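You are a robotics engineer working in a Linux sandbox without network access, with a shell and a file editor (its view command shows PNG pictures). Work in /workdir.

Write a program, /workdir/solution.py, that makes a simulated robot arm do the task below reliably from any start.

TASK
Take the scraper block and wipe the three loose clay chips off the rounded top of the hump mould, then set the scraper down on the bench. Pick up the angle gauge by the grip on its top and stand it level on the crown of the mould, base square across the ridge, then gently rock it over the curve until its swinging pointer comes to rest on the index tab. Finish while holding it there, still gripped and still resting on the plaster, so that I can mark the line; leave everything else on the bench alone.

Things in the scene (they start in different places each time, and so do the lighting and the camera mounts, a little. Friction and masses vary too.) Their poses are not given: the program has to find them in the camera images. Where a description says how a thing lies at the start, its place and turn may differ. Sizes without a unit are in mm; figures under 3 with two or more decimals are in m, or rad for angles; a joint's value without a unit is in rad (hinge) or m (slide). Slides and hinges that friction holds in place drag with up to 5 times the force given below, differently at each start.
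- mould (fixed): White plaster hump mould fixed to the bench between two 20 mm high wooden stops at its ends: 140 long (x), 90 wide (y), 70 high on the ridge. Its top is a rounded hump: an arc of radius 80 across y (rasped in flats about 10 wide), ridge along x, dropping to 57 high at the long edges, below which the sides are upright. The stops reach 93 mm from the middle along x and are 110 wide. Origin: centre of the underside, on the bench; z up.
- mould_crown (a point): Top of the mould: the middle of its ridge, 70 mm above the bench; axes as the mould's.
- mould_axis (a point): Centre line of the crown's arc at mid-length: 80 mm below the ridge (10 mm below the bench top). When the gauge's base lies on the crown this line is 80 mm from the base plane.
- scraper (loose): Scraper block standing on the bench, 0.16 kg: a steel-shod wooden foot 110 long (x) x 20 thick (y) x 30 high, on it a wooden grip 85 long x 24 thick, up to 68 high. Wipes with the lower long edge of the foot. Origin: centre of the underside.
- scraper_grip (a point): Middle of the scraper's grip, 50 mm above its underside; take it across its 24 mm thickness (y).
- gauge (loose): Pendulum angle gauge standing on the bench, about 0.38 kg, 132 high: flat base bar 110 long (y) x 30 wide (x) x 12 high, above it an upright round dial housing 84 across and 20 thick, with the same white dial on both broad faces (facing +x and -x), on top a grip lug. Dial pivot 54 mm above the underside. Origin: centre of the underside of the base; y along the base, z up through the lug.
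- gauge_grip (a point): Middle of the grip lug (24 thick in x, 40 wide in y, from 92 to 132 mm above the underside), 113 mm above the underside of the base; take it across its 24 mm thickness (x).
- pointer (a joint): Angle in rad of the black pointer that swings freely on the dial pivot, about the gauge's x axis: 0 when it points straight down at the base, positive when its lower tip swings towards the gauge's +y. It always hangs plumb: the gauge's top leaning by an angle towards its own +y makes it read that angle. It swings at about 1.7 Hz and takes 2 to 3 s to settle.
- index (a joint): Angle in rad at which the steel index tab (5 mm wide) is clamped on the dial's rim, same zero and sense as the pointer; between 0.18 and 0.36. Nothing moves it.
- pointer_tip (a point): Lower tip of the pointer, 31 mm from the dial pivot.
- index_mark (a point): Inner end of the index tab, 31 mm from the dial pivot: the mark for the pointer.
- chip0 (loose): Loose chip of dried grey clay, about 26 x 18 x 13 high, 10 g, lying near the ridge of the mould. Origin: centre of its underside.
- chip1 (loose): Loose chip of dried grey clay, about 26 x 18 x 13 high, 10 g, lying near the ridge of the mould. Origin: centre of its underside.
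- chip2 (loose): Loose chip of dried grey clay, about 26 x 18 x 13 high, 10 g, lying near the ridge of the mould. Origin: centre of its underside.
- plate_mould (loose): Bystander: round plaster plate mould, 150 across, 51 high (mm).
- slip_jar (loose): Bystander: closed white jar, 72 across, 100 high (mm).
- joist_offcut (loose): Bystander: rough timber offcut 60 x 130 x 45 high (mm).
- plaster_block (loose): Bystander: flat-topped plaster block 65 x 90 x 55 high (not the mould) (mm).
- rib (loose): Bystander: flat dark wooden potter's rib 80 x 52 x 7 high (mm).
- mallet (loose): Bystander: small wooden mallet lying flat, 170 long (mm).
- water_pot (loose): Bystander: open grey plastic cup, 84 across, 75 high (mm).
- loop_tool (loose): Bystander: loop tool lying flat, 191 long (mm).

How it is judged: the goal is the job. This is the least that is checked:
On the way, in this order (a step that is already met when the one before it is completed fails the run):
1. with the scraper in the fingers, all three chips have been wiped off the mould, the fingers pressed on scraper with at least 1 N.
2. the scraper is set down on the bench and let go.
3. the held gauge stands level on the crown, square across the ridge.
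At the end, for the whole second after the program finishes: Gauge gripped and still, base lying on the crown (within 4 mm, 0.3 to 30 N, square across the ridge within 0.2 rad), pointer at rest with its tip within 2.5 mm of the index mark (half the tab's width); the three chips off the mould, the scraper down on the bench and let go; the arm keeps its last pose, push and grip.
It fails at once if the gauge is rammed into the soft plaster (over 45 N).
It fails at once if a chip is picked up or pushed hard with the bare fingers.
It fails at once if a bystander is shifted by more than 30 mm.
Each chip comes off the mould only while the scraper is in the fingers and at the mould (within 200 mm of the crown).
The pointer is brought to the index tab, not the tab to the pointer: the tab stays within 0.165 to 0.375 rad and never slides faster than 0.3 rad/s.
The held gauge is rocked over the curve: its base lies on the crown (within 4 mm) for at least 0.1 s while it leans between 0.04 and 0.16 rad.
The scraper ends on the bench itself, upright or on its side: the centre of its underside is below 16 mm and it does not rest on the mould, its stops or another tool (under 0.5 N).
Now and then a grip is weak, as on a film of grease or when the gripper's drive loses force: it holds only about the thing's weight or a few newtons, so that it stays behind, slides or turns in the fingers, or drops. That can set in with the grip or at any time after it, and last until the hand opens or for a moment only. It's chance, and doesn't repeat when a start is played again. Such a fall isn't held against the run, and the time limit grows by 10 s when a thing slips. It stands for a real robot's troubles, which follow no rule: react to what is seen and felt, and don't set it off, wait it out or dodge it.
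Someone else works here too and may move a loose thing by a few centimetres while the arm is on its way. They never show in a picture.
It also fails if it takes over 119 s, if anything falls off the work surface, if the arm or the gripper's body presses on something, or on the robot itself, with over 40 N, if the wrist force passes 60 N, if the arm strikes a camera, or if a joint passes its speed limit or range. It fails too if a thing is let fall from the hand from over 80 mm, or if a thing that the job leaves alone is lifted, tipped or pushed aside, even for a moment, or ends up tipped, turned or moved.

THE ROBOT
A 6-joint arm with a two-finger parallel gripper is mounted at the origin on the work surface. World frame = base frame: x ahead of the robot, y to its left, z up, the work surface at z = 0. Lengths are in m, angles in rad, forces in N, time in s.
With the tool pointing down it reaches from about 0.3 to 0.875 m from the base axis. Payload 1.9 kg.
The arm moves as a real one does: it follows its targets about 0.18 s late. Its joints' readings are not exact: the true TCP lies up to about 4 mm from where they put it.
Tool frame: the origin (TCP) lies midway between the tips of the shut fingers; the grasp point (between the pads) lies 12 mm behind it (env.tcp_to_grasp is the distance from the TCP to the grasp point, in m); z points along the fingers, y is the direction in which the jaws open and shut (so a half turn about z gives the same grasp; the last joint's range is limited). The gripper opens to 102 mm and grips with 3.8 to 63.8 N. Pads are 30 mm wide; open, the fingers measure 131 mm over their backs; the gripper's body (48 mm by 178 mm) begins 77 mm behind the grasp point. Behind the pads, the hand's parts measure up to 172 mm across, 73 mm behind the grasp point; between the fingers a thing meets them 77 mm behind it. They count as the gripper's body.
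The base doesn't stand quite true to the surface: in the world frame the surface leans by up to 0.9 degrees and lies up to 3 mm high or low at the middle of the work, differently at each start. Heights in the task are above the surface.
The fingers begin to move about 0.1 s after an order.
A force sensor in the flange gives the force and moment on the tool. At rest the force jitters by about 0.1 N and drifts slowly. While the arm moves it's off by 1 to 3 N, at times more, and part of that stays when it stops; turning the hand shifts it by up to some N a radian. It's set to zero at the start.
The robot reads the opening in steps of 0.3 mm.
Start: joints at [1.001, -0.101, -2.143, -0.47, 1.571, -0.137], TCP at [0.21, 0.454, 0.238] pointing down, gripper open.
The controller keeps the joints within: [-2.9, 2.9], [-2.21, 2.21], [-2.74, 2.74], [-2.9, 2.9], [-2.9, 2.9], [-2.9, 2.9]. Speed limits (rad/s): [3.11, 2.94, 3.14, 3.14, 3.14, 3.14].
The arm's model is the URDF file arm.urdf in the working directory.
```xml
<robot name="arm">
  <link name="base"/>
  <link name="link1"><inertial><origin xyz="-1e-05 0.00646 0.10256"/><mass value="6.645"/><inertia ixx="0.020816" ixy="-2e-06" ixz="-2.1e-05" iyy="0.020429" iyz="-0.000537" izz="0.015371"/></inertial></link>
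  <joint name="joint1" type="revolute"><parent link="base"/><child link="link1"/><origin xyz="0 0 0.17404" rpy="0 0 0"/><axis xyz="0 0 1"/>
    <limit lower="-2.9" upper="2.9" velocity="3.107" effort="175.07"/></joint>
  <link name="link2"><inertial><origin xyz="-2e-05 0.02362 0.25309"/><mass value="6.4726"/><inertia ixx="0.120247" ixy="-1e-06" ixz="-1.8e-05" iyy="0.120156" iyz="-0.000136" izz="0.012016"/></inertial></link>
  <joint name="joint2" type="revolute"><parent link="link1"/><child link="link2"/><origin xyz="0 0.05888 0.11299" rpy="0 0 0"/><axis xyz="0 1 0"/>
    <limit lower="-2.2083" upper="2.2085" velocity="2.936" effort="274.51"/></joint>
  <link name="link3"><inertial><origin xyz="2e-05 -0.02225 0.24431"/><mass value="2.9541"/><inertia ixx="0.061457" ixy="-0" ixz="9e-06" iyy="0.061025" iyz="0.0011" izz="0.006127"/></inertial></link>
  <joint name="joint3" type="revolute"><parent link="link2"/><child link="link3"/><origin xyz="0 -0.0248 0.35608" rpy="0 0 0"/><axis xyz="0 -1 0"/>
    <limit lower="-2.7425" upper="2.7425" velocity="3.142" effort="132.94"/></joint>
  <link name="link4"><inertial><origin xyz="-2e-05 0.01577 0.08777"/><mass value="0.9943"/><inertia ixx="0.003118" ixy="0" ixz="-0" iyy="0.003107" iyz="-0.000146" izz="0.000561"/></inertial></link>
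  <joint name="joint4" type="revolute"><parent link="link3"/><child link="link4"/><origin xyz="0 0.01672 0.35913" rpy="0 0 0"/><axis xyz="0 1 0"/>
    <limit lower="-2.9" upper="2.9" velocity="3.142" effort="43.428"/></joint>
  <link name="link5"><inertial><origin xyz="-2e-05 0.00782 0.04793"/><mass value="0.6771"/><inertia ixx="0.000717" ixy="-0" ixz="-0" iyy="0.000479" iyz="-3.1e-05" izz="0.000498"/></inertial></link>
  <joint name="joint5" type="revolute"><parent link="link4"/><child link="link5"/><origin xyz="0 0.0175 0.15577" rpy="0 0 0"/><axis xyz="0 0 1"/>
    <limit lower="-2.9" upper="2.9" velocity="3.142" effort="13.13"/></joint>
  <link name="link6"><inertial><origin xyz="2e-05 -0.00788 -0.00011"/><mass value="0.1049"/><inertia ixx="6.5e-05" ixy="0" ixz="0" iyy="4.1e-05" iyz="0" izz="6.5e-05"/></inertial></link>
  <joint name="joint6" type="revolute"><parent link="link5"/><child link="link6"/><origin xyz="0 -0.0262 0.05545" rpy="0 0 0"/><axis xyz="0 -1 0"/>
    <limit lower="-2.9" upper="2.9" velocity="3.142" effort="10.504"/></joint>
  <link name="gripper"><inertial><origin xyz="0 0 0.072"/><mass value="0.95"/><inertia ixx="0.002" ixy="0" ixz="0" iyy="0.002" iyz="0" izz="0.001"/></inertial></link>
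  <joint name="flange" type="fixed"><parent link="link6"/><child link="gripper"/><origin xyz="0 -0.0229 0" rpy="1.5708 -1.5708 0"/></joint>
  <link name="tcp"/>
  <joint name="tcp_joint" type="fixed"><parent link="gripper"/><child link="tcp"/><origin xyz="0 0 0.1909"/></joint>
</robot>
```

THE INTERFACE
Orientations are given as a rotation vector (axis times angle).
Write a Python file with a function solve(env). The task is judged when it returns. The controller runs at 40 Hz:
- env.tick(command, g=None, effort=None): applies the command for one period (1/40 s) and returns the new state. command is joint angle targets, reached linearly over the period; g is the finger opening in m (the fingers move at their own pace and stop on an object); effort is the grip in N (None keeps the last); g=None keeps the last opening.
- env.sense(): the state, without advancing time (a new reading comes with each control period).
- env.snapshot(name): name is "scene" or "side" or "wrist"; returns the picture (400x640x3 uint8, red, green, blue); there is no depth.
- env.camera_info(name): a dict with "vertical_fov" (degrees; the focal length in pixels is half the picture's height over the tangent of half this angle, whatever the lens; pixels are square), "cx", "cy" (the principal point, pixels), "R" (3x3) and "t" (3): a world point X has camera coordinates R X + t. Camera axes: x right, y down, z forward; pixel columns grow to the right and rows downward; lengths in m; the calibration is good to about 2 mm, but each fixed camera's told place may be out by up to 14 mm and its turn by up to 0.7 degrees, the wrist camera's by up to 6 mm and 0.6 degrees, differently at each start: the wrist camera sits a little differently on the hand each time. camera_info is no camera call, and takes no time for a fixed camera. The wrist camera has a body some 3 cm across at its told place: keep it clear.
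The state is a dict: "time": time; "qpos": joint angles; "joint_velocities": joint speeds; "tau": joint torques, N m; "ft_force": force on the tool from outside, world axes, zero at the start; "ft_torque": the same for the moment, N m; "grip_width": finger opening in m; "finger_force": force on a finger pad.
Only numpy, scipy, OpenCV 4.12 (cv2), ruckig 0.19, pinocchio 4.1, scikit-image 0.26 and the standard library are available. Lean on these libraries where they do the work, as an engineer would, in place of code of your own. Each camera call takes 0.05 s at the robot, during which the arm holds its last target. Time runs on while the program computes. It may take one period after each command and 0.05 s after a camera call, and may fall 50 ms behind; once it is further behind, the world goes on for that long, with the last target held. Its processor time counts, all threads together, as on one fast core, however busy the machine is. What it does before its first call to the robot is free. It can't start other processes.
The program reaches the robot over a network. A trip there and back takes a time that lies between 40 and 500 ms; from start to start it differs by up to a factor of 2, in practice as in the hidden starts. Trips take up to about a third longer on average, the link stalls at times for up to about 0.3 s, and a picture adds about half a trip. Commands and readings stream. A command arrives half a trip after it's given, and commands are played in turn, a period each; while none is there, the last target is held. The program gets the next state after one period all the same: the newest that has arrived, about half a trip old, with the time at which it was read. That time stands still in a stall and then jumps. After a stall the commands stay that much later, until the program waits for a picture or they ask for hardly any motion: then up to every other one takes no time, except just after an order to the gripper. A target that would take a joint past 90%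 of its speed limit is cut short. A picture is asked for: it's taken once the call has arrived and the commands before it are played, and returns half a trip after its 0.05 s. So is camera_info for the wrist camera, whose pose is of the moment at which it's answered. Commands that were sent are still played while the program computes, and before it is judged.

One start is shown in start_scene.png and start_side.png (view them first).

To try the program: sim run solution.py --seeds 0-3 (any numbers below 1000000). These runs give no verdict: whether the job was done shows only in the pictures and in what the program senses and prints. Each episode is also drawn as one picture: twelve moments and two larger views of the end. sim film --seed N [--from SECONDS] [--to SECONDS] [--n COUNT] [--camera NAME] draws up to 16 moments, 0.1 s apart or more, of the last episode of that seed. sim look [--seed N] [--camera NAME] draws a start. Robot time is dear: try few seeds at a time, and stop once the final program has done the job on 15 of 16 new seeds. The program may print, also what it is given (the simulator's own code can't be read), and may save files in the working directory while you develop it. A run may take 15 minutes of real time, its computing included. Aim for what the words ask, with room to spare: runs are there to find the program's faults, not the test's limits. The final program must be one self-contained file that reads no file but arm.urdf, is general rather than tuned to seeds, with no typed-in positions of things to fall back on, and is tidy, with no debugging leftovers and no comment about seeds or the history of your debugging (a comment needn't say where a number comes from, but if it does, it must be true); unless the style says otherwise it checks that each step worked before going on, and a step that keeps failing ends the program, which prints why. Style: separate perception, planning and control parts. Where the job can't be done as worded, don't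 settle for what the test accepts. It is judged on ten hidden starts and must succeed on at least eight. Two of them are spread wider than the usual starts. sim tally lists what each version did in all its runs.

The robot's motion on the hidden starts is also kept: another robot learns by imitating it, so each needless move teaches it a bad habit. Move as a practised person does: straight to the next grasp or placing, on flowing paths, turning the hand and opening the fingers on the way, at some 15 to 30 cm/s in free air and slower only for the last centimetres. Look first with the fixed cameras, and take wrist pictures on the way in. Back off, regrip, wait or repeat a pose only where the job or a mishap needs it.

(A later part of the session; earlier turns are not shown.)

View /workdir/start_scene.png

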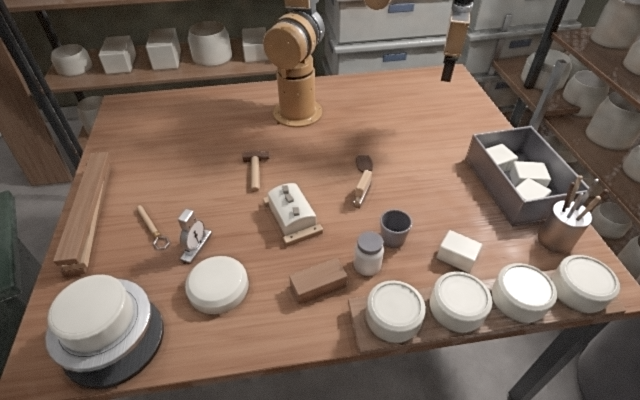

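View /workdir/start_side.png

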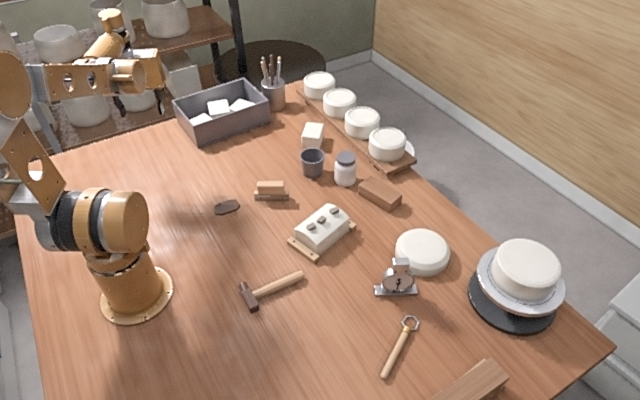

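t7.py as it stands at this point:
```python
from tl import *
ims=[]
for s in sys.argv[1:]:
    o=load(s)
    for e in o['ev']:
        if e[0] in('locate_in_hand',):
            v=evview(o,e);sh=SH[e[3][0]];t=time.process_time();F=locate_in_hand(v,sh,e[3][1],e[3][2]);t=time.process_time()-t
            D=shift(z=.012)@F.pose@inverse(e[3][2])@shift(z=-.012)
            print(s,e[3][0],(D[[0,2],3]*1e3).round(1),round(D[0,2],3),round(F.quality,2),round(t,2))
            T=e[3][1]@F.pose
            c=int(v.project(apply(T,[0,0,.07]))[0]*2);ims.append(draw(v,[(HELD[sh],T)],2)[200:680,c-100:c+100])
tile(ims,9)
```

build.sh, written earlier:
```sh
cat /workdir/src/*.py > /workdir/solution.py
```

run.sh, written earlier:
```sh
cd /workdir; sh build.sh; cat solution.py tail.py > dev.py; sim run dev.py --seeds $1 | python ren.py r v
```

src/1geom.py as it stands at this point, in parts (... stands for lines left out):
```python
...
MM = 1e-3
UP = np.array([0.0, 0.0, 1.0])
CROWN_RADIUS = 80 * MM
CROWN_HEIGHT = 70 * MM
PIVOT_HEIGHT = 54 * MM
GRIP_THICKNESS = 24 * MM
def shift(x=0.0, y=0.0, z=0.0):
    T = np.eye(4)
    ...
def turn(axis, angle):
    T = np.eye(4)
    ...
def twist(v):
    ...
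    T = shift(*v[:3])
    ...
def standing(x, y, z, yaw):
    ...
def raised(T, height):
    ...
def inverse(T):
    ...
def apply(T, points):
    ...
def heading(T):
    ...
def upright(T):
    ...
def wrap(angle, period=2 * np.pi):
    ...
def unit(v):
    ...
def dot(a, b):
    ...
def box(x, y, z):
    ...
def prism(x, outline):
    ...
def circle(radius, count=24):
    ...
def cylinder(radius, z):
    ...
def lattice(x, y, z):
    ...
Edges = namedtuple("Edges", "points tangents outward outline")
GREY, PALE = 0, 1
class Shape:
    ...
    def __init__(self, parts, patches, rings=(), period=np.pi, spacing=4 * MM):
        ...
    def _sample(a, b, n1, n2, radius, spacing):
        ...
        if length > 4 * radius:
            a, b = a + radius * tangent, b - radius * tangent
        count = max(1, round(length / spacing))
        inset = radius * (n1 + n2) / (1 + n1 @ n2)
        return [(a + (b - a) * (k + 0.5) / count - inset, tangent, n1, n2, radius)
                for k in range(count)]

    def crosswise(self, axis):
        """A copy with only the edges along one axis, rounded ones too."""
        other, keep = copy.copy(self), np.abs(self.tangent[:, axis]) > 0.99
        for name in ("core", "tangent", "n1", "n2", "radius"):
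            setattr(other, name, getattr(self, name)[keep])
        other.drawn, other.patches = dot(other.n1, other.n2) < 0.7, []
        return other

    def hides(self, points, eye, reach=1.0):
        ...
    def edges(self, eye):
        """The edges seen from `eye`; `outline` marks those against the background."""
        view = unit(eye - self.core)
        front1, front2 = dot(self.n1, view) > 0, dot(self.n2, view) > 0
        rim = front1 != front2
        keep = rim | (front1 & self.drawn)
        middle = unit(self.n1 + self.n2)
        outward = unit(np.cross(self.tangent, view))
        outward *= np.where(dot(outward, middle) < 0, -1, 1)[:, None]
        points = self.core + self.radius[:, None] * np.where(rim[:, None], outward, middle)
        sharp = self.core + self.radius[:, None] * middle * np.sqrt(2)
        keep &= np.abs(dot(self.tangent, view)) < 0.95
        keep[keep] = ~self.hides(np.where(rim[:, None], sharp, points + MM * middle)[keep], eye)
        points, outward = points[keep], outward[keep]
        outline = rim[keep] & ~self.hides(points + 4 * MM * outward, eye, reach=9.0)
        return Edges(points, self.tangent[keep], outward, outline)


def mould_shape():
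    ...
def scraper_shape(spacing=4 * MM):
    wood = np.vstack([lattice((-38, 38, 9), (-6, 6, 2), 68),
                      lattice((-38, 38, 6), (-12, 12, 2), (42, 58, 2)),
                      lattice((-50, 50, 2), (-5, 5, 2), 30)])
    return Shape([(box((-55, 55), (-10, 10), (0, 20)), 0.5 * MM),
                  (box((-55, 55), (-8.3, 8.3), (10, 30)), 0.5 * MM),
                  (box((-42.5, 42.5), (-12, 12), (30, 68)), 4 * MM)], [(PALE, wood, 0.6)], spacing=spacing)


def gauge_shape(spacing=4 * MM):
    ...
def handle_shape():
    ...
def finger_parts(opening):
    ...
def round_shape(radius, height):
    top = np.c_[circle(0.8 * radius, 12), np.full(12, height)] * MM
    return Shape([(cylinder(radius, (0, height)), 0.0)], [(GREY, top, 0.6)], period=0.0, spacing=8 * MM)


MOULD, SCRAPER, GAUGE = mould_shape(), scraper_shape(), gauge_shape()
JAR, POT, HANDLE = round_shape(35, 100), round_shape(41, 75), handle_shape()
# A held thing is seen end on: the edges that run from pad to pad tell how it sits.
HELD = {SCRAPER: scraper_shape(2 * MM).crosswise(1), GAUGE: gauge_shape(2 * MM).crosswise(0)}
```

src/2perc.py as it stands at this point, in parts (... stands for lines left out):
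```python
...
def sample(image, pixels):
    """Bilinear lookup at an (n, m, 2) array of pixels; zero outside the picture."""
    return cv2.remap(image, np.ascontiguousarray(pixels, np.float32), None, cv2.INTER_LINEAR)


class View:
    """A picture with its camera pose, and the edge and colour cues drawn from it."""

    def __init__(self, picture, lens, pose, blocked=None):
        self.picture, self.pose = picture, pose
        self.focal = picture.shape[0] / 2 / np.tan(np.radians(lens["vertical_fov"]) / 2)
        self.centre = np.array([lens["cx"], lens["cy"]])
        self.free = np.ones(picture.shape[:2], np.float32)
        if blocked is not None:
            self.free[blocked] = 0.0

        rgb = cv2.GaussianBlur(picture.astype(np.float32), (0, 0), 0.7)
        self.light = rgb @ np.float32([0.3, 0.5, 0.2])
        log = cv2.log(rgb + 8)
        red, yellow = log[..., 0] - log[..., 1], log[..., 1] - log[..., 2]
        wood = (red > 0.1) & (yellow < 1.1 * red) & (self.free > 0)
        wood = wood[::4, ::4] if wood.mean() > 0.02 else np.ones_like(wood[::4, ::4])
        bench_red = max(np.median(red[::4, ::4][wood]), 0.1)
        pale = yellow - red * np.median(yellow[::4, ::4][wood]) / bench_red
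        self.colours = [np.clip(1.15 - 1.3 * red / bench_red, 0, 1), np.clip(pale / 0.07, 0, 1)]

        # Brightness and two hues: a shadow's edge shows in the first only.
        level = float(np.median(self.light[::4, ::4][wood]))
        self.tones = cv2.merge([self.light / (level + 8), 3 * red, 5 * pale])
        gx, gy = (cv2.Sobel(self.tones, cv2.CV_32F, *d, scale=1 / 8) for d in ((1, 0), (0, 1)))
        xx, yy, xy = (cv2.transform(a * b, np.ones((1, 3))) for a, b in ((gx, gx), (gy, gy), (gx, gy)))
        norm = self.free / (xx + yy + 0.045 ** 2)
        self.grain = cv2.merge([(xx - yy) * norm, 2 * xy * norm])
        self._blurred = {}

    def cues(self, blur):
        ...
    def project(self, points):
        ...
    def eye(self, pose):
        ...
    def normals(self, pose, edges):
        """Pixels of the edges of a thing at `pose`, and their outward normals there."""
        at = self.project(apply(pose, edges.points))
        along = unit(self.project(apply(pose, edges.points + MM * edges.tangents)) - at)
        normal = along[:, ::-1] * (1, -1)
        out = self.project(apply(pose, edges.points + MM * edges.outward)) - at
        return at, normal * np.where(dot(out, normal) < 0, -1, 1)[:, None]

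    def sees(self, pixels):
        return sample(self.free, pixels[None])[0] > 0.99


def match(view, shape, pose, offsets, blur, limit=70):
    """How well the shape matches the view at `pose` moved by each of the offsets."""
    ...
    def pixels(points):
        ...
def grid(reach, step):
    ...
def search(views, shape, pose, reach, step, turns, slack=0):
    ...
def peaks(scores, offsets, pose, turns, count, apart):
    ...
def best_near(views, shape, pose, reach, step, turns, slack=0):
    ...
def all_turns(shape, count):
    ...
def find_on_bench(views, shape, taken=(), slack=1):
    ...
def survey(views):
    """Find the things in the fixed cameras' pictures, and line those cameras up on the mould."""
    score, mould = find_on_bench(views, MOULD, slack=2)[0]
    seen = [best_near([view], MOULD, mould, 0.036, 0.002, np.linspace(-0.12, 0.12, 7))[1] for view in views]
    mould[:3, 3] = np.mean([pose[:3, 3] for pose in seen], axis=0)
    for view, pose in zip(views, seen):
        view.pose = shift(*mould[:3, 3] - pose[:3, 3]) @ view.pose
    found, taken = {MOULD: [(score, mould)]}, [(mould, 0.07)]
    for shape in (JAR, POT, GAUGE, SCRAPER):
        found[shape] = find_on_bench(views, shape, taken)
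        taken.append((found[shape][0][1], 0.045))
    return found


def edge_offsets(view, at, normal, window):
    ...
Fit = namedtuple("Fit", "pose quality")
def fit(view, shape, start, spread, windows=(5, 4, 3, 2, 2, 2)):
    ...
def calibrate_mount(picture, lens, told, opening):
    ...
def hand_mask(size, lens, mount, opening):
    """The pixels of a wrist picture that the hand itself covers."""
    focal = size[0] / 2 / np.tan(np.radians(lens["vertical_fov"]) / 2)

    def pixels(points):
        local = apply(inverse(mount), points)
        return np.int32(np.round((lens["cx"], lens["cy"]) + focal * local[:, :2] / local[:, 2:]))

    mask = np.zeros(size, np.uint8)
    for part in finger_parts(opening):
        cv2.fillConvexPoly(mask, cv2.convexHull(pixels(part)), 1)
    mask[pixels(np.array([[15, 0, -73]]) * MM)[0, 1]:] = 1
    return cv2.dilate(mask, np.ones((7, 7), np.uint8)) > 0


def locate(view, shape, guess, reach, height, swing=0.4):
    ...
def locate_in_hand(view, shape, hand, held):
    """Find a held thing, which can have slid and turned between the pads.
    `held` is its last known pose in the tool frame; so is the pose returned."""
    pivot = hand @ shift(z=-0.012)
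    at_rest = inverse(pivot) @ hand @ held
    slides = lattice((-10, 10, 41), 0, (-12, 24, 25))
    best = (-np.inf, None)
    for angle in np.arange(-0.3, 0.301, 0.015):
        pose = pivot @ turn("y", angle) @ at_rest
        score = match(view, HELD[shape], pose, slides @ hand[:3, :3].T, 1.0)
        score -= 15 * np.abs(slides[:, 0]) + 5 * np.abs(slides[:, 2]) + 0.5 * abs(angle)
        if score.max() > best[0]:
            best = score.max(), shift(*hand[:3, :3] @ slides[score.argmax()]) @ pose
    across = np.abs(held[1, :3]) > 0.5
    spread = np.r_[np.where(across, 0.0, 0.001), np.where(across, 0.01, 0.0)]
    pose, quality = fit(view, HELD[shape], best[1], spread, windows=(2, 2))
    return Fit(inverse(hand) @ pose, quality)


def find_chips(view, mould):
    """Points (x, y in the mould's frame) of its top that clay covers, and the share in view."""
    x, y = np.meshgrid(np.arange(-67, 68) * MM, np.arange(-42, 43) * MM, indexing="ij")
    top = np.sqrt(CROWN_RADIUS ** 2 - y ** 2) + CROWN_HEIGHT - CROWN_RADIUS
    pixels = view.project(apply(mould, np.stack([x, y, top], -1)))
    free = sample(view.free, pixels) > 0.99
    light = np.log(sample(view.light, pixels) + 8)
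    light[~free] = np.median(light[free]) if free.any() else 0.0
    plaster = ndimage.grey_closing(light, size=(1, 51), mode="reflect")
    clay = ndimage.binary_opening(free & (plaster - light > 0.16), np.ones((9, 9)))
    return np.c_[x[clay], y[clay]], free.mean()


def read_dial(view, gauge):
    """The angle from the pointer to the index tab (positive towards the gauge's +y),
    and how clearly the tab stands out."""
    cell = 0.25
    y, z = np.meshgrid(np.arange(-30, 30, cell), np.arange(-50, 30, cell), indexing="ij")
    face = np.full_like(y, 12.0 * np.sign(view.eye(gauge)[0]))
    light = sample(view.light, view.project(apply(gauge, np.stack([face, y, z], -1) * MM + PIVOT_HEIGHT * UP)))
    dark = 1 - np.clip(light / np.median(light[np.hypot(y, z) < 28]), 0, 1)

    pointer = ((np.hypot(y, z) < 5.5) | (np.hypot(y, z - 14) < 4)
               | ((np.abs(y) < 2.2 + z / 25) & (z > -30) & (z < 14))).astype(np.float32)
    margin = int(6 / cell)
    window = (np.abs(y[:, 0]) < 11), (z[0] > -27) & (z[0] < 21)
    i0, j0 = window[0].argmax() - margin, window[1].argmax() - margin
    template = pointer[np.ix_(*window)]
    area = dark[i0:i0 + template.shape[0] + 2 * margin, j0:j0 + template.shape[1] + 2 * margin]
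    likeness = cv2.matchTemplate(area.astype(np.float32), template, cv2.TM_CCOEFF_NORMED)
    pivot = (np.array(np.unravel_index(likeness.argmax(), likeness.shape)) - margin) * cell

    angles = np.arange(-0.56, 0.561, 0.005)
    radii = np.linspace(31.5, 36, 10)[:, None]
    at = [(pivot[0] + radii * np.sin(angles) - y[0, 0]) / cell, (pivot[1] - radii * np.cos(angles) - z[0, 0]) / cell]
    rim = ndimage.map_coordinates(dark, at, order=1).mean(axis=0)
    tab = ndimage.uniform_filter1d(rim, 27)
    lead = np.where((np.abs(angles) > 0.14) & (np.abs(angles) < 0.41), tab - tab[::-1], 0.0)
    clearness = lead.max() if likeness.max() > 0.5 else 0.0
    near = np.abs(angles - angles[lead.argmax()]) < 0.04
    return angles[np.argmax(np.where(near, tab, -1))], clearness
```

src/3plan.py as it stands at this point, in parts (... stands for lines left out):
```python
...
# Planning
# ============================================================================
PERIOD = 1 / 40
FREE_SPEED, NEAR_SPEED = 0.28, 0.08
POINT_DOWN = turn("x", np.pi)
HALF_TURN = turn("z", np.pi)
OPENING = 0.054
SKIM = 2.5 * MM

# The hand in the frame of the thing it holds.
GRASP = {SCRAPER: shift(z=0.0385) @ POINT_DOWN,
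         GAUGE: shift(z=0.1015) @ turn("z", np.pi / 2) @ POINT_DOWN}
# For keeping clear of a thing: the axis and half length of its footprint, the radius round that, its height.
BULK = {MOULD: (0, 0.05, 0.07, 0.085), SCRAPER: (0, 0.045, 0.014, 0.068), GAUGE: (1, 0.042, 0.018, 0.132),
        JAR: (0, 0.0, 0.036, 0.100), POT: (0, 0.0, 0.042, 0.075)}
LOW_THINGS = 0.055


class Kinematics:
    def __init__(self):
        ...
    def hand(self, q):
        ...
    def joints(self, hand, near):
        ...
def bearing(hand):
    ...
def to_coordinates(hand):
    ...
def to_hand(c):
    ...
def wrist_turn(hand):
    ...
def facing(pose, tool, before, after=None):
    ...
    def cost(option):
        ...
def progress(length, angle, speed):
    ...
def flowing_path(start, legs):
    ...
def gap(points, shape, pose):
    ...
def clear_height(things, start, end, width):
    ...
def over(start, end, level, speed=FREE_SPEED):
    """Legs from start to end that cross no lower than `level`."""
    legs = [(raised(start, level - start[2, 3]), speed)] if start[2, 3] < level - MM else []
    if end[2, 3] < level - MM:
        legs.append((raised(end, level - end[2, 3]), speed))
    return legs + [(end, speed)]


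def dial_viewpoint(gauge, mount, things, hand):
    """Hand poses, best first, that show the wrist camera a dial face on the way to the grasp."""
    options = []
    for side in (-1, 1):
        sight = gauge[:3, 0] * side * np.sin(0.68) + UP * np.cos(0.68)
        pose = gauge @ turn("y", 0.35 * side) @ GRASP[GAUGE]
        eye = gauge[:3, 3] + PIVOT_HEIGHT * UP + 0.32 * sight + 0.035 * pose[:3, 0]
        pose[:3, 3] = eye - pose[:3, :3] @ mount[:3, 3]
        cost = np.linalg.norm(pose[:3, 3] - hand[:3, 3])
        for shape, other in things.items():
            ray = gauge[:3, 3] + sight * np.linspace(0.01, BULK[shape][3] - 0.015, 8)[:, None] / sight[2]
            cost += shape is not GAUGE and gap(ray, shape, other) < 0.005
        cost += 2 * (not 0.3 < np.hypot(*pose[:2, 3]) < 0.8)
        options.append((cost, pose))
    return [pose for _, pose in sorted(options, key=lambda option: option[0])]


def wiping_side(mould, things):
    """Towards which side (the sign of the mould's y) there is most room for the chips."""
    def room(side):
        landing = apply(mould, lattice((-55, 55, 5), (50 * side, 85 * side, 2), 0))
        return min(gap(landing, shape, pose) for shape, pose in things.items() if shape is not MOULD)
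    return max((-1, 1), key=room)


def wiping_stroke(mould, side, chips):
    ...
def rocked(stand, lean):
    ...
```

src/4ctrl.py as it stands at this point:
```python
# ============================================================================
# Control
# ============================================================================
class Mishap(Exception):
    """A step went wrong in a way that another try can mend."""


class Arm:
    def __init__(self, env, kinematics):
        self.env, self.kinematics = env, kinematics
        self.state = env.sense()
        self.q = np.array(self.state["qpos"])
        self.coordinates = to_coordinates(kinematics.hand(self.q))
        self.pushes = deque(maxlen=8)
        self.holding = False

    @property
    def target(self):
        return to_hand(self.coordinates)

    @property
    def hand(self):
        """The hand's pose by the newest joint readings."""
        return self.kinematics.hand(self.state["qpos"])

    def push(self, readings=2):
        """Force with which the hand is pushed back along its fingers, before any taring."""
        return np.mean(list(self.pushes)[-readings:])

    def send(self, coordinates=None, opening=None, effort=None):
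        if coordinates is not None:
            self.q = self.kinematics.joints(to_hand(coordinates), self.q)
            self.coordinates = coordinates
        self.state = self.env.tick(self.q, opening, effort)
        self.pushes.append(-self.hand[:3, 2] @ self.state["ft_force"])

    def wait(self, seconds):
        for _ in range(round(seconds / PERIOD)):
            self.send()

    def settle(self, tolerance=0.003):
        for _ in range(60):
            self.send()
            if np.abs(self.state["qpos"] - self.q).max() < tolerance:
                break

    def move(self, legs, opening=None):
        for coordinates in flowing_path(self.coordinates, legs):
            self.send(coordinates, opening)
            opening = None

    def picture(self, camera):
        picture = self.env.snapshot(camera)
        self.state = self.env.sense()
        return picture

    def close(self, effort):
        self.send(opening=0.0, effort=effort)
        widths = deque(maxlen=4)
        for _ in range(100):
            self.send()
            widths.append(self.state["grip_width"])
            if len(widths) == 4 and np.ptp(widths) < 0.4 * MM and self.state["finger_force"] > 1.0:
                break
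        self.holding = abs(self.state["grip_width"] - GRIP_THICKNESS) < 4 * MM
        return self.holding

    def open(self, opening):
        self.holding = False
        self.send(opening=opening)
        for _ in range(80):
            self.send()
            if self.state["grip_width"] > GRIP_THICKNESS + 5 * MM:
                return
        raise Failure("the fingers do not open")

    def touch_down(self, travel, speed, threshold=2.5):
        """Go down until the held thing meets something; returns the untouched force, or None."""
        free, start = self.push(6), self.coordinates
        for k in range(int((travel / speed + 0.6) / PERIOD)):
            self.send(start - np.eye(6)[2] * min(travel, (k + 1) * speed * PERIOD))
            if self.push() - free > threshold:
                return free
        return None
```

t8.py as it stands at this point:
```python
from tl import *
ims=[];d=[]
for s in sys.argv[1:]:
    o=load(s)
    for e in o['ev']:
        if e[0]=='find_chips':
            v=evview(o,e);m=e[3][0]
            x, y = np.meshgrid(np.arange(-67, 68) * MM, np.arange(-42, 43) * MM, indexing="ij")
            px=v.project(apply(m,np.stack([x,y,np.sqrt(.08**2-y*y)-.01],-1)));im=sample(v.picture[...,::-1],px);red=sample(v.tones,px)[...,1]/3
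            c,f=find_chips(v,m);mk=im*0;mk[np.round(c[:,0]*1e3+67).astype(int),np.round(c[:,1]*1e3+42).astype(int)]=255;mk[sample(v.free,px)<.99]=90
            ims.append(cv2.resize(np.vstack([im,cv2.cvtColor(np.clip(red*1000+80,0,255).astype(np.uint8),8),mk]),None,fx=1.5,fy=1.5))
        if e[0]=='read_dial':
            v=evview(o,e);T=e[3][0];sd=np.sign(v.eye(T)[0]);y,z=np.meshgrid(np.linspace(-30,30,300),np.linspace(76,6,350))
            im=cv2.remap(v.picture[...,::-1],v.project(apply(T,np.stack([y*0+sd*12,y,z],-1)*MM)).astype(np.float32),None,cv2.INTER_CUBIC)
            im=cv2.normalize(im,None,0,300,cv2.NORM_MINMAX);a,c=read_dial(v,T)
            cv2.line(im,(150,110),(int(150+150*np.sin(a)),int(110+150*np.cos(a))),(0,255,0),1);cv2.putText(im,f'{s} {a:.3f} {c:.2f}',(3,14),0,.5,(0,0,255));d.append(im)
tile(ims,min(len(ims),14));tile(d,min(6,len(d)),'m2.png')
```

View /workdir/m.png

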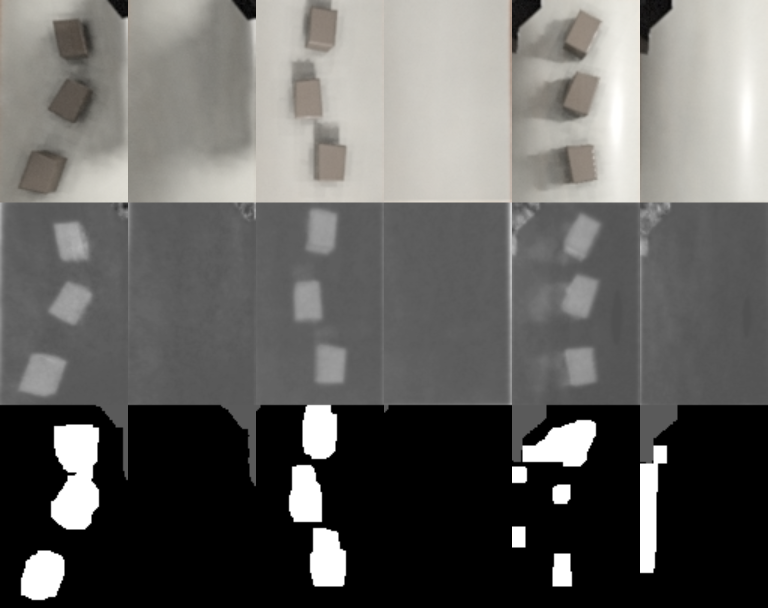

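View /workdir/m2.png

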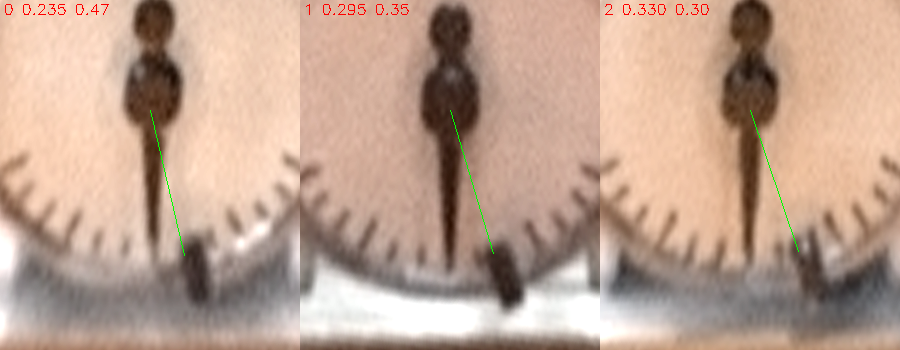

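```bash
cd /workdir; python - <<'E'
p='src/1geom.py';s=open(p).read()
a=s.index("    def crosswise");b=s.index("    def hides")
s=s[:a]+'''    def end_on(self, axis, sides):
        """A copy that shows all edges along one axis, rounded ones too, and the others only if `sides`."""
        other, across = copy.copy(self), np.abs(self.tangent[:, axis]) > 0.99
        other.drawn, other.patches = self.drawn | (across & (dot(self.n1, self.n2) < 0.7)), []
        for name in ("core", "tangent", "n1", "n2", "radius", "drawn"):
            setattr(other, name, getattr(other, name)[across | sides])
        return other

'''+s[b:]
s=s.replace("np.where(rim[:, None], sharp, points + MM * middle)[keep]","(sharp + MM * middle * ~rim[:, None])[keep]")
s=s.replace(".crosswise(1)",".end_on(1, True)").replace(".crosswise(0)",".end_on(0, False)")
s=s.replace("(box((-42.5, 42.5), (-12, 12), (30, 68)), 4 * MM)","(box((-42.5, 42.5), (-11.8, 11.8), (30, 68)), 4.5 * MM)")
open(p,'w').write(s)
p='src/2perc.py';s=open(p).read()
s=s.replace('''    mask[pixels(np.array([[15, 0, -73]]) * MM)[0, 1]:] = 1
''','''    half = opening / MM / 2 + 2
    (left, top), (right, _), (_, body) = pixels(np.array([[15, -half, -73], [15, half, -73], [24, 0, -88]]) * MM)
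    mask[top:, :left] = mask[top:, right:] = mask[body:] = 1
''')
s=s.replace("score -= 15 * np.abs(slides[:, 0]) + 5 * np.abs(slides[:, 2]) + 0.5 * abs(angle)","score -= 30 * np.abs(slides[:, 0]) + 3 * np.abs(slides[:, 2]) + abs(angle)")
s=s.replace("spread = np.r_[np.where(across, 0.0, 0.001), np.where(across, 0.01, 0.0)]","spread = np.r_[np.where(across, 0.0005, [0.001, 0.001, 0.002]), np.where(across, 0.01, 0.003)]")
a=s.index("    light = np.log(sample");b=s.index("    return np.c_[x[clay]")
s=s[:a]+'''    red = sample(view.red, pixels)
    plaster = np.percentile(red[free], 35) if free.any() else 0.0
    clay = ndimage.binary_opening(free & (red > plaster + 0.045), np.ones((9, 9)))
'''+s[b:]
s=s.replace("        wood = (red > 0.1)","        self.red = red\n        wood = (red > 0.1)")
s=s.replace('''    pointer = ((np.hypot(y, z) < 5.5) | (np.hypot(y, z - 14) < 4)
               | ((np.abs(y) < 2.2 + z / 25) & (z > -30) & (z < 14))).astype(np.float32)''','''    # Seen from above, the hub and the counterweight show their sides and so seem to sit higher.
    pointer = ((np.hypot(y, (z - 2.4) / 1.25) < 5.5) | (np.hypot(y, (z - 16.8) / 1.25) < 4)
               | ((np.abs(y) < 2.2 + z / 25) & (z > -31) & (z < 14))).astype(np.float32)''').replace("(z[0] < 21)","(z[0] < 23.5)").replace("np.linspace(31.5, 36, 10)","np.linspace(31, 37, 10)")
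s=s.replace('''    def __init__(self, picture, lens, pose, blocked=None):''','''    def __init__(self, picture, lens, pose, blocked=None):''')
s=s.replace('''    def sees(self''','''    def block(self, shape, pose):
        """Leave out the pixels that a thing in the way covers."""
        outline = cv2.convexHull(np.int32(self.project(apply(pose, shape.corners))))
        cv2.fillConvexPoly(self.free, outline, 0)
        cv2.polylines(self.free, [outline], True, 0, 8)
        self.grain *= self.free[..., None]
        self._blurred.clear()

    def sees(self''')
s+='''class Cameras:
    """Takes pictures and makes views of them."""

    def __init__(self, env, arm):
        self.arm = arm
        self.told = {name: env.camera_info(name) for name in ("scene", "side", "wrist")}
        self.poses = {}
        for name, told in self.told.items():
            self.poses[name] = np.eye(4)
            self.poses[name][:3] = np.c_[np.transpose(told["R"]), -np.transpose(told["R"]) @ told["t"]]
        picture = arm.picture("wrist")
        self.mount = inverse(arm.hand) @ self.poses["wrist"]
        mount, quality = calibrate_mount(picture, self.told["wrist"], self.mount, arm.state["grip_width"])
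        if quality > 0.35:
            self.mount = mount

    def fixed(self):
        return [View(self.arm.picture(name), self.told[name], self.poses[name]) for name in ("scene", "side")]

    def wrist(self):
        self.arm.wait(0.2)
        picture, lens = self.arm.picture("wrist"), self.told["wrist"]
        blocked = hand_mask(picture.shape[:2], lens, self.mount, self.arm.state["grip_width"])
        return View(picture, lens, self.arm.hand @ self.mount, blocked)


'''
s=s.replace("        view.pose = shift(*mould[:3, 3] - pose[:3, 3]) @ view.pose","        view.pose[:3, 3] += mould[:3, 3] - pose[:3, 3]")
open(p,'w').write(s)
p='src/3plan.py';s=open(p).read()
s=s.replace("SKIM = 2.5 * MM","SKIM = 1.5 * MM").replace("0.07, 0.085)","0.07, 0.070)").replace("z + SKIM","z")
open(p,'w').write(s)
E
cat > src/4ctrl.py <<'E'
# ============================================================================
# Control
# ============================================================================
GRIP_FORCE = 45.0
REST_FORCE = 8.0
STIFFNESS = 6500.0


class Mishap(Exception):
    """A step went wrong in a way that another try can mend."""


class Arm:
    """Streams joint targets, and all the while watches the grip and the force along the fingers."""

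    def __init__(self, env, kinematics):
        self.env, self.kinematics = env, kinematics
        self.state = env.sense()
        self.q = np.array(self.state["qpos"])
        self.coordinates = to_coordinates(kinematics.hand(self.q))
        self.pushes = deque([0.0], maxlen=12)
        self.squeezes = deque(maxlen=8)
        self.gripping = None  # the opening at which a thing is held
        self.lost_at = None  # where the hand was when the fingers last shut on nothing

    @property
    def target(self):
        return to_hand(self.coordinates)

    @property
    def hand(self):
        """The hand's pose by the newest joint readings."""
        return self.kinematics.hand(self.state["qpos"])

    @property
    def weak(self):
        return len(self.squeezes) == self.squeezes.maxlen and max(self.squeezes) < 0.5 * GRIP_FORCE

    def push(self, readings=3):
        """Force that pushes the hand back along its fingers, with the sensor's offset in it."""
        return np.mean(list(self.pushes)[-readings:])

    def send(self, coordinates=None, opening=None, effort=None):
        if coordinates is not None:
            self.q = self.kinematics.joints(to_hand(coordinates), self.q)
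            self.coordinates = coordinates
        self.state = self.env.tick(self.q, opening, effort)
        self.pushes.append(-self.hand[:3, 2] @ self.state["ft_force"])
        if self.gripping:
            self.squeezes.append(self.state["finger_force"])
            if self.state["grip_width"] < self.gripping - 6 * MM:
                self.gripping, self.lost_at = None, self.hand
                self.squeezes.clear()

    def wait(self, seconds):
        for _ in range(round(seconds / PERIOD)):
            self.send()

    def picture(self, camera):
        picture = self.env.snapshot(camera)
        self.state = self.env.sense()
        return picture

    def brake(self, ahead):
        """Come to a smooth stop along the rest of a path."""
        for place in np.cumsum(np.linspace(0.9, 0.1, 9)):
            k = min(int(place), len(ahead) - 1)
            self.send(ahead[k] + (ahead[min(k + 1, len(ahead) - 1)] - ahead[k]) * (place - k))

    def follow(self, path, opening=None, until=None):
        """Play a path; returns whether `until` ended it. A lost load or a bump raises a Mishap."""
        loaded, usual = self.gripping, self.push(12)
        for k, coordinates in enumerate(path):
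            self.send(coordinates, opening if k == 0 else None)
            if loaded and not self.gripping:
                self.brake(path[k:])
                raise Mishap("the load slipped out of the fingers")
            if until and until():
                return True
            if self.push(2) - usual > 18.0:
                self.follow_blindly([(raised(self.hand, 0.01), FREE_SPEED)])
                raise Mishap("the hand bumped into something")
        return False

    def follow_blindly(self, legs):
        for coordinates in flowing_path(self.coordinates, legs):
            self.send(coordinates)

    def move(self, legs, opening=None):
        self.follow(flowing_path(self.coordinates, legs), opening)

    def close(self, width):
        """Grip something `width` thick; returns whether the grip is firm."""
        self.wait(0.1)
        self.send(opening=0.0, effort=GRIP_FORCE)
        widths = deque(maxlen=4)
        for _ in range(100):
            self.send()
            widths.append(self.state["grip_width"])
            squeezing = self.state["finger_force"] > 1.0 and np.ptp(widths) < 0.4 * MM
            if len(widths) == 4 and squeezing or widths[-1] < width - 6 * MM:
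                break
        firm = abs(widths[-1] - width) < 4 * MM and self.state["finger_force"] > 0.5 * GRIP_FORCE
        self.gripping = widths[-1] if firm else None
        return firm

    def open(self, opening):
        shut, self.gripping = self.state["grip_width"], None
        self.squeezes.clear()
        self.send(opening=opening)
        for _ in range(80):
            self.send()
            if self.state["grip_width"] > min(shut + 5 * MM, opening - 2 * MM):
                return
        raise Failure("the fingers do not open")

    def touch_down(self, legs, goal, doubt, slowest, free=None):
        """Follow the legs, then ease down to where the load is expected to touch, give or take
        `doubt`. Returns the hand's pose at the touch and the force reading before it."""
        free = self.push(8) if free is None else free
        start = doubt + 4 * MM
        path = flowing_path(self.coordinates, legs + [(raised(goal, start), 0.12)])
        heights = [start]
        while heights[-1] > -doubt:
            speed = slowest + min(max(0.0, heights[-1] - 2 * MM), 0.009)
            heights.append(heights[-1] - speed * PERIOD * min(1.0, len(heights) / 6))
        drops = start - np.array(heights + heights[-1:] * 24)
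        lead = max(0, len(path) - 8)
        path = np.vstack([path, np.tile(to_coordinates(raised(goal, start)), (len(drops), 1))])[:lead + len(drops)]
        path[lead:, 2] -= drops
        near = goal[2, 3] + start + 0.015

        def touched():
            return self.hand[2, 3] < near and self.push() - free > 2.5 + 15 * np.abs(self.state["joint_velocities"]).max()

        if not self.follow(path, until=touched):
            raise Mishap("no touch where one was expected")
        return raised(self.target, self.hand[2, 3] - self.target[2, 3]), free

    def press_along(self, hands, free, depth):
        """Follow hand poses, one per period, pressing `depth` past them along the fingers and
        trimming that to keep a light, steady force. Returns the depth at the end."""
        for hand in hands:
            depth += 0.8 * PERIOD * np.clip(REST_FORCE - (self.push() - free), -15, 8) / STIFFNESS
            self.send(to_coordinates(hand @ shift(z=depth)))
            if not self.gripping or self.weak or depth > 4.5 * MM:
                raise Mishap("the grip gives way")
        return depth


E
cat > src/5task.py <<'E'
# ============================================================================
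# Task
# ============================================================================
NAMES = {MOULD: "mould", SCRAPER: "scraper", GAUGE: "gauge"}
GOOD_FIT = 0.4


class Job:
    def __init__(self, env, kinematics):
        self.arm = Arm(env, kinematics)
        self.cameras = Cameras(env, self.arm)
        self.candidates = survey(self.cameras.fixed())
        if self.candidates[MOULD][0][0] < 0.5:
            raise Failure("the mould is not in view")
        # Where each thing stands; for the one in the hand, where it was taken from.
        self.things = {shape: found[0][1] for shape, found in self.candidates.items()}
        self.mould_seen = False
        self.missing = set()  # things that have left their place in self.things
        self.held = None  # pose of the load in the tool frame
        self.slipped = False
        self.index = None

    def say(self, text):
        print(f"{self.arm.state['time']:5.1f} s  {text}")

    def run(self):
        for step in (self.wipe_mould, self.put_scraper_away, self.set_gauge):
            for tries_left in reversed(range(6)):
                try:
                    step()
                    break
                except Mishap as mishap:
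                    self.say(f"{step.__name__}: {mishap}")
                    if not tries_left:
                        raise Failure(f"{step.__name__} keeps failing") from mishap

    # ---- getting about

    def travel(self, end, load=None):
        """Legs that take the hand to `end`, clear of the things on the way."""
        start = self.arm.target
        things = {shape: pose for shape, pose in self.things.items() if shape is not load}
        below = GRASP[load][2, 3] if load else 0.012
        return over(start, end, below + clear_height(things, start, end, 0.055))

    def on_level(self, pose):
        """The pose, standing square on the bench as far as the bench's lean is known."""
        mould = self.things[MOULD]
        level = mould @ turn("z", heading(pose) - heading(mould))
        level[:3, 3] = pose[:3, 3]
        return level

    # ---- taking and putting down

    def find(self, shape, guess, reach, height):
        view = self.cameras.wrist()
        pose, quality = locate(view, shape, guess, reach, height)
        self.say(f"DBG {NAMES[shape]} {np.r_[pose[:3, 3] * 1000, heading(pose)].round(2)} q {quality:.2f}")
        if quality < GOOD_FIT:
            self.missing.add(shape)
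            raise Mishap(f"the {NAMES[shape]} is not where it was")
        return view, self.on_level(pose)

    def take(self, shape, pose, height):
        """Look at a standing thing from just above, then grasp it."""
        above = raised(pose @ GRASP[shape] @ shift(x=-0.01), 0.085 if height > 0.005 else 0.062)
        near = np.linalg.norm((above - self.arm.target)[:2, 3]) < 0.16 and self.arm.target[2, 3] > above[2, 3] - 0.03
        self.arm.move([(above, FREE_SPEED)] if near else self.travel(above), OPENING)
        pose = self.find(shape, pose, 0.06, height)[1]
        grasp = pose @ GRASP[shape]
        self.arm.move([(raised(grasp, 0.045), 0.15), (grasp, 0.1)])
        for _ in range(3):
            if self.arm.close(GRIP_THICKNESS):
                self.held, self.slipped = inverse(GRASP[shape]), False
                self.missing.add(shape)
                return pose
            missed = abs(self.arm.state["grip_width"] - GRIP_THICKNESS) > 4 * MM
            self.arm.open(OPENING)
            if missed:
                break
        raise Mishap(f"no firm grip on the {NAMES[shape]}")

    def check_load(self, shape, view):
        """How far the load has slid out along the fingers and turned since it was last measured."""
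        if not self.arm.gripping:
            raise Mishap("the load slipped out of the fingers")
        held = locate_in_hand(view, shape, self.arm.hand, self.held).pose
        change = shift(z=0.012) @ held @ inverse(self.held) @ shift(z=-0.012)
        self.say(f"DBG in hand {change[[0, 2], 3] * 1000} {change[0, 2]:.3f}")
        return held, change[2, 3], np.arcsin(change[0, 2])

    def put_down(self, shape):
        """Stand the load back where it came from, or beside that if something now lies there."""
        doubt = 0.024 if self.slipped else 0.003
        home = self.things[shape]
        for place in spare_places(shape, home, self.things):
            goal = place @ GRASP[shape]
            legs = self.travel(raised(goal, doubt + 0.02), shape)
            try:
                touch, _ = self.arm.touch_down(legs, goal, doubt + 0.003, 0.006)
            except Mishap:
                if not (self.arm.gripping and self.arm.target[2, 3] < goal[2, 3]):
                    raise
                touch = self.arm.target  # a weak grip yields without a touch being felt
            self.say(f"DBG put down {(touch - goal)[2, 3] * 1000:.1f}")
            if self.slipped or touch[2, 3] < goal[2, 3] + 0.007:
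                self.arm.send(to_coordinates(touch))
                self.arm.open(OPENING)
                self.things[shape] = place
                self.missing.discard(shape)
                return
        raise Mishap(f"no free place for the {NAMES[shape]}")

    def recover(self, shape):
        raise Failure("lost")

    # ---- the scraper

    def view_mould(self, viewpoint):
        """With the scraper in hand: check the grip, locate the mould and find the chips on it."""
        view = self.cameras.wrist()
        held, slid, turned = self.check_load(SCRAPER, view)
        self.slipped = self.arm.weak or abs(slid) > 0.009 or abs(turned) > 0.09
        view.block(SCRAPER, self.arm.hand @ held)
        known = self.things[MOULD]
        pose, quality = locate(view, MOULD, known, *((0.0, 0.002) if self.mould_seen else (0.04, 0.007)), 0.2)
        self.say(f"DBG mould {np.r_[pose[:3, 3] * 1000, heading(pose)].round(2)} {pose[:2, 2]} q {quality:.2f}")
        if quality < GOOD_FIT:
            raise Mishap("the mould cannot be made out")
        if self.mould_seen:
            change = inverse(known) @ pose
            pose = known @ twist(np.r_[change[:3, 3], pin.log3(change[:3, :3])] / 2)
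        self.things[MOULD], self.mould_seen = pose, True
        return find_chips(view, pose)

    def wipe_mould(self):
        arm, grasp = self.arm, GRASP[SCRAPER]
        if arm.gripping and self.slipped:
            self.put_down(SCRAPER)
        if not arm.gripping:
            if SCRAPER in self.missing:
                self.recover(SCRAPER)
            pose = facing(self.things[SCRAPER], grasp, arm.target, self.things[MOULD] @ grasp)
            self.things[SCRAPER] = self.take(SCRAPER, pose, 0.012)

        self.things[MOULD] = facing(self.things[MOULD], grasp, arm.target)
        near_side = np.sign(apply(inverse(self.things[MOULD]), self.things[SCRAPER][:3, 3])[1])
        viewpoint = self.things[MOULD] @ shift(-0.02, 0.08 * near_side, 0.11) @ grasp
        arm.move(self.travel(viewpoint, SCRAPER))
        chips = self.view_mould(viewpoint)
        for _ in range(3):
            if self.slipped:
                raise Mishap("the scraper has shifted in the fingers")
            mould = self.things[MOULD]
            stroke = [pose @ grasp for pose in wiping_stroke(mould, wiping_side(mould, self.things, chips), chips)]
            above = raised(stroke[0], (mould @ shift(z=0.1) @ grasp)[2, 3] - stroke[0][2, 3])
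            self.slipped = True  # unless the next look shows otherwise
            touch, _ = arm.touch_down([(above, FREE_SPEED)], stroke[0], 0.009, 0.006)
            self.say(f"DBG touch {(touch - stroke[0])[2, 3] * 1000:.1f} chips {len(chips)}")
            stroke = [raised(hand, touch[2, 3] - stroke[0][2, 3] + SKIM) for hand in stroke]
            arm.move([(stroke, 0.08), (raised(stroke[-1], 0.04), 0.2), (viewpoint, FREE_SPEED)])
            chips = self.view_mould(viewpoint)
            if not len(chips):
                self.say("the mould is clear")
                return
        raise Mishap("chips are still on the mould")

    def put_scraper_away(self):
        if not self.arm.gripping:
            self.recover(SCRAPER)
        else:
            self.put_down(SCRAPER)
        self.say("the scraper is on the bench")

    # ---- the gauge

    def take_gauge(self):
        """Read the index tab on the way in, then grasp the gauge."""
        arm, grasp = self.arm, GRASP[GAUGE]
        if GAUGE in self.missing:
            self.recover(GAUGE)
        pose = facing(self.things[GAUGE], grasp, arm.target, self.things[MOULD] @ grasp)
        for viewpoint in dial_viewpoints(pose, self.cameras.mount, self.things, arm.target):
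            arm.move(self.travel(viewpoint), OPENING)
            view, pose = self.find(GAUGE, pose, 0.06, 0.012)
            self.things[GAUGE] = pose
            self.index, clearness = read_dial(view, pose)
            self.say(f"DBG index {self.index:.3f} {clearness:.2f}")
            if clearness > 0.12:
                self.things[GAUGE] = self.take(GAUGE, pose, 0.001)
                return
        raise Mishap("the index tab cannot be made out")

    def set_gauge(self):
        arm, grasp = self.arm, GRASP[GAUGE]
        if not arm.gripping:
            self.take_gauge()
        stand = facing(self.things[MOULD] @ shift(z=CROWN_HEIGHT), grasp, arm.target)
        arm.move(self.travel(raised(stand @ grasp, 0.022), GAUGE))
        held, slid, turned = self.check_load(GAUGE, self.cameras.wrist())
        if abs(slid) > 0.004 or abs(turned) > 0.02:
            self.held = held
        touch, free = arm.touch_down([], stand @ inverse(self.held), 0.006, 0.004)
        self.say(f"DBG touch {(touch - stand @ inverse(self.held))[2, 3] * 1000:.1f}")
        stand = touch @ self.held
        rocking = np.r_[np.zeros(24), (1 - np.cos(np.linspace(0, np.pi, 110))) / 2, np.ones(24)]
        depth = arm.press_along([rocked(stand, self.index * share) @ inverse(self.held) for share in rocking],
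                                free, REST_FORCE / STIFFNESS)
        held, slid, turned = self.check_load(GAUGE, self.cameras.wrist())
        self.say(f"DBG depth {depth * 1000:.1f} force {arm.push(8) - free:.1f}")
        arm.picture("scene")


def solve(env):
    kinematics = Kinematics()
    try:
        Job(env, kinematics).run()
    except Failure as failure:
        print(f"Stopped: {failure}.")
E
python - <<'E'
p='/workdir/src/3plan.py';s=open(p).read()
s=s.replace("def dial_viewpoint(","def dial_viewpoints(")
s=s.replace('''def wiping_side(mould, things):
    """Towards which side (the sign of the mould's y) there is most room for the chips."""
''','''def spare_places(shape, home, things):
    """Where to stand a thing: its old place first, then free places round it."""
    axis, half = BULK[shape][:2]
    places = [shift(*offset, 0.0) @ home for radius in (0.04, 0.075) for offset in circle(radius, 8)]
    line = np.linspace(-half, half, 5)[:, None] * np.eye(3)[axis]
    return [home] + [place for place in places if all(
        gap(apply(place, line), other, pose) > 0.045 for other, pose in things.items() if other is not shape)][:4]


def wiping_side(mould, things, chips):
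    """Towards which side (the sign of the mould's y) to wipe: where there is most room for
    the chips, unless one is already well down a slope."""
    if len(chips) and np.abs(chips[:, 1]).max() > 0.038:
        return np.sign(chips[np.abs(chips[:, 1]).argmax(), 1])

''')
open(p,'w').write(s)
p='/workdir/src/2perc.py';s=open(p).read()
s=s.replace("return np.c_[x[clay], y[clay]], free.mean()","return np.c_[x[clay], y[clay]]").replace("that clay covers, and the share in view.","that clay covers.")
open(p,'w').write(s)
E
sed -i 's/c,f=find_chips/c=find_chips/' t8.py; sh build.sh; python t7.py 0 1 2; python t8.py 0 1 2; sh run.sh 3-6
```

```text
0 SCRAPER [-0.   0.2] -0.005 0.48 0.07
0 SCRAPER [ 0.  -0.2] -0.005 0.5 0.07
0 SCRAPER [-0.5  3.4] 0.002 0.6 0.07
0 GAUGE [0.1 2.9] -0.001 0.66 0.05
0 GAUGE [-0.1  8.8] 0.0 0.63 0.04
0 GAUGE [-0.   7.6] -0.003 0.56 0.05
1 SCRAPER [1.3 0.9] -0.019 0.4 0.08
1 SCRAPER [0.4 4.6] 0.005 0.51 0.07
1 SCRAPER [0.5 4.1] 0.006 0.51 0.08
1 GAUGE [0.1 1.6] -0.002 0.64 0.05
1 GAUGE [-0.1  1.5] -0.002 0.59 0.05
1 GAUGE [-0.4  4.6] -0.003 0.6 0.05
2 SCRAPER [-1.3  1.7] -0.026 0.62 0.08
2 SCRAPER [-1.2  0.2] -0.03 0.57 0.07
2 SCRAPER [-1.5  3.8] -0.0 0.58 0.08
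2 GAUGE [0.1 1.5] -0.001 0.56 0.05
2 GAUGE [-0.   1.3] 0.001 0.68 0.05
2 GAUGE [-0.3  1.3] 0.001 0.61 0.05
seed 3: ran (40.3 s, 2.56 s of it while the program computed)
  peaks (forces smoothed over 0.04 s; joint_speed as a share of its limit): {'wrist_N': 19.79, 'joint_speed': 0.49}; upsets: ['scraper was moved 25 mm at 4.4 s']
  printed:
      5.7 s  DBG scraper [412.82 429.99  -0.28   0.85] q 0.74
     10.4 s  DBG in hand [-2.012  0.51 ] -0.002
     10.4 s  DBG mould [533.71  80.19   1.31   0.04] [-0.004 -0.004] q 0.80
     13.5 s  DBG touch -0.9 chips 1115
     16.9 s  DBG in hand [-1.994  0.095] -0.003
     16.9 s  DBG mould [533.24  78.84   1.06   0.03] [-0.005 -0.004] q 0.77
     16.9 s  the mould is clear
     20.7 s  DBG put down 0.9
     21.2 s  the scraper is on the bench
     25.3 s  DBG gauge [ 549.09 -359.54    3.09   -1.09] q 0.46
     25.3 s  DBG index 0.320 0.68
     27.0 s  DBG gauge [ 549.46 -359.46    3.06   -1.09] q 0.71
     32.0 s  DBG in hand [-1.27   1.541] 0.013
     33.7 s  DBG touch 3.8
     38.3 s  DBG in hand [-0.087 -0.089] -0.000
     38.3 s  DBG depth 0.4 force 9.6
seed 4: ran (39.7 s, 2.86 s of it while the program computed)
  peaks (forces smoothed over 0.04 s; joint_speed as a share of its limit): {'wrist_N': 12.02, 'joint_speed': 0.43}
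  printed:
      7.8 s  DBG scraper [ 639.18 -320.74    6.17    0.56] q 0.82
     11.9 s  DBG in hand [-0.705  2.951] -0.021
     11.9 s  DBG mould [ 577.31 -102.56    4.89   -0.27] [0.001 0.002] q 0.65
     14.5 s  DBG touch 1.7 chips 1038
     17.6 s  DBG in hand [-0.662  1.087] -0.035
     17.6 s  DBG mould [ 577.21 -101.03    5.56   -0.25] [ 0.002 -0.   ] q 0.65
     17.6 s  the mould is clear
     21.0 s  DBG put down 0.7
     21.4 s  the scraper is on the bench
     24.8 s  DBG gauge [629.84 341.51   6.53  -2.  ] q 0.58
     24.8 s  DBG index 0.280 0.46
     26.8 s  DBG gauge [630.72 342.92   6.27  -2.  ] q 0.73
     31.6 s  DBG in hand [-1.435  0.013] -0.003
     33.5 s  DBG touch 2.8
     37.9 s  DBG in hand [-0.021 -1.435] -0.017
     37.9 s  DBG depth 0.3 force 8.6
seed 5: ran (39.37 s, 2.92 s of it while the program computed)
  peaks (forces smoothed over 0.04 s; joint_speed as a share of its limit): {'wrist_N': 15.95, 'joint_speed': 0.5}
  printed:
      6.6 s  DBG scraper [584.97 210.12   6.     1.94] q 0.82
     11.7 s  DBG in hand [0.756 1.448] 0.002
     11.7 s  DBG mould [637.89   6.21   4.31  -0.14] [ 0.004 -0.006] q 0.79
     14.7 s  DBG touch -0.4 chips 1121
     17.9 s  DBG in hand [0.766 1.523] 0.002
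     17.9 s  DBG mould [636.97   4.88   4.45  -0.14] [ 0.007 -0.007] q 0.80
     17.9 s  the mould is clear
     22.3 s  DBG put down 0.7
     22.8 s  the scraper is on the bench
     25.8 s  DBG gauge [ 549.05 -195.82    1.88   -0.27] q 0.49
     25.8 s  DBG index -0.345 0.33
     27.4 s  DBG gauge [ 551.12 -195.76    1.87   -0.27] q 0.63
     31.5 s  DBG in hand [-0.053 -0.149] -0.001
     32.9 s  DBG touch 6.1
     37.5 s  DBG in hand [-0.103  0.102] -0.003
     37.5 s  DBG depth 0.0 force 12.5
seed 6: ran (9.86 s, 2.38 s of it while the program computed)
  peaks (forces smoothed over 0.04 s; joint_speed as a share of its limit): {'wrist_N': 2.21, 'joint_speed': 0.24}
  printed:
      5.7 s  DBG scraper [603.03 362.89  14.24   1.67] q 0.71
      8.4 s  wipe_mould: the load slipped out of the fingers
    Stopped: lost.
seed 3 drawn, picture: /workdir/pics/film_36_3.png
seed 4 drawn, picture: /workdir/pics/film_36_4.png
seed 5 drawn, picture: /workdir/pics/film_36_5.png
seed 6 drawn, picture: /workdir/pics/film_36_6.png
4 run
```

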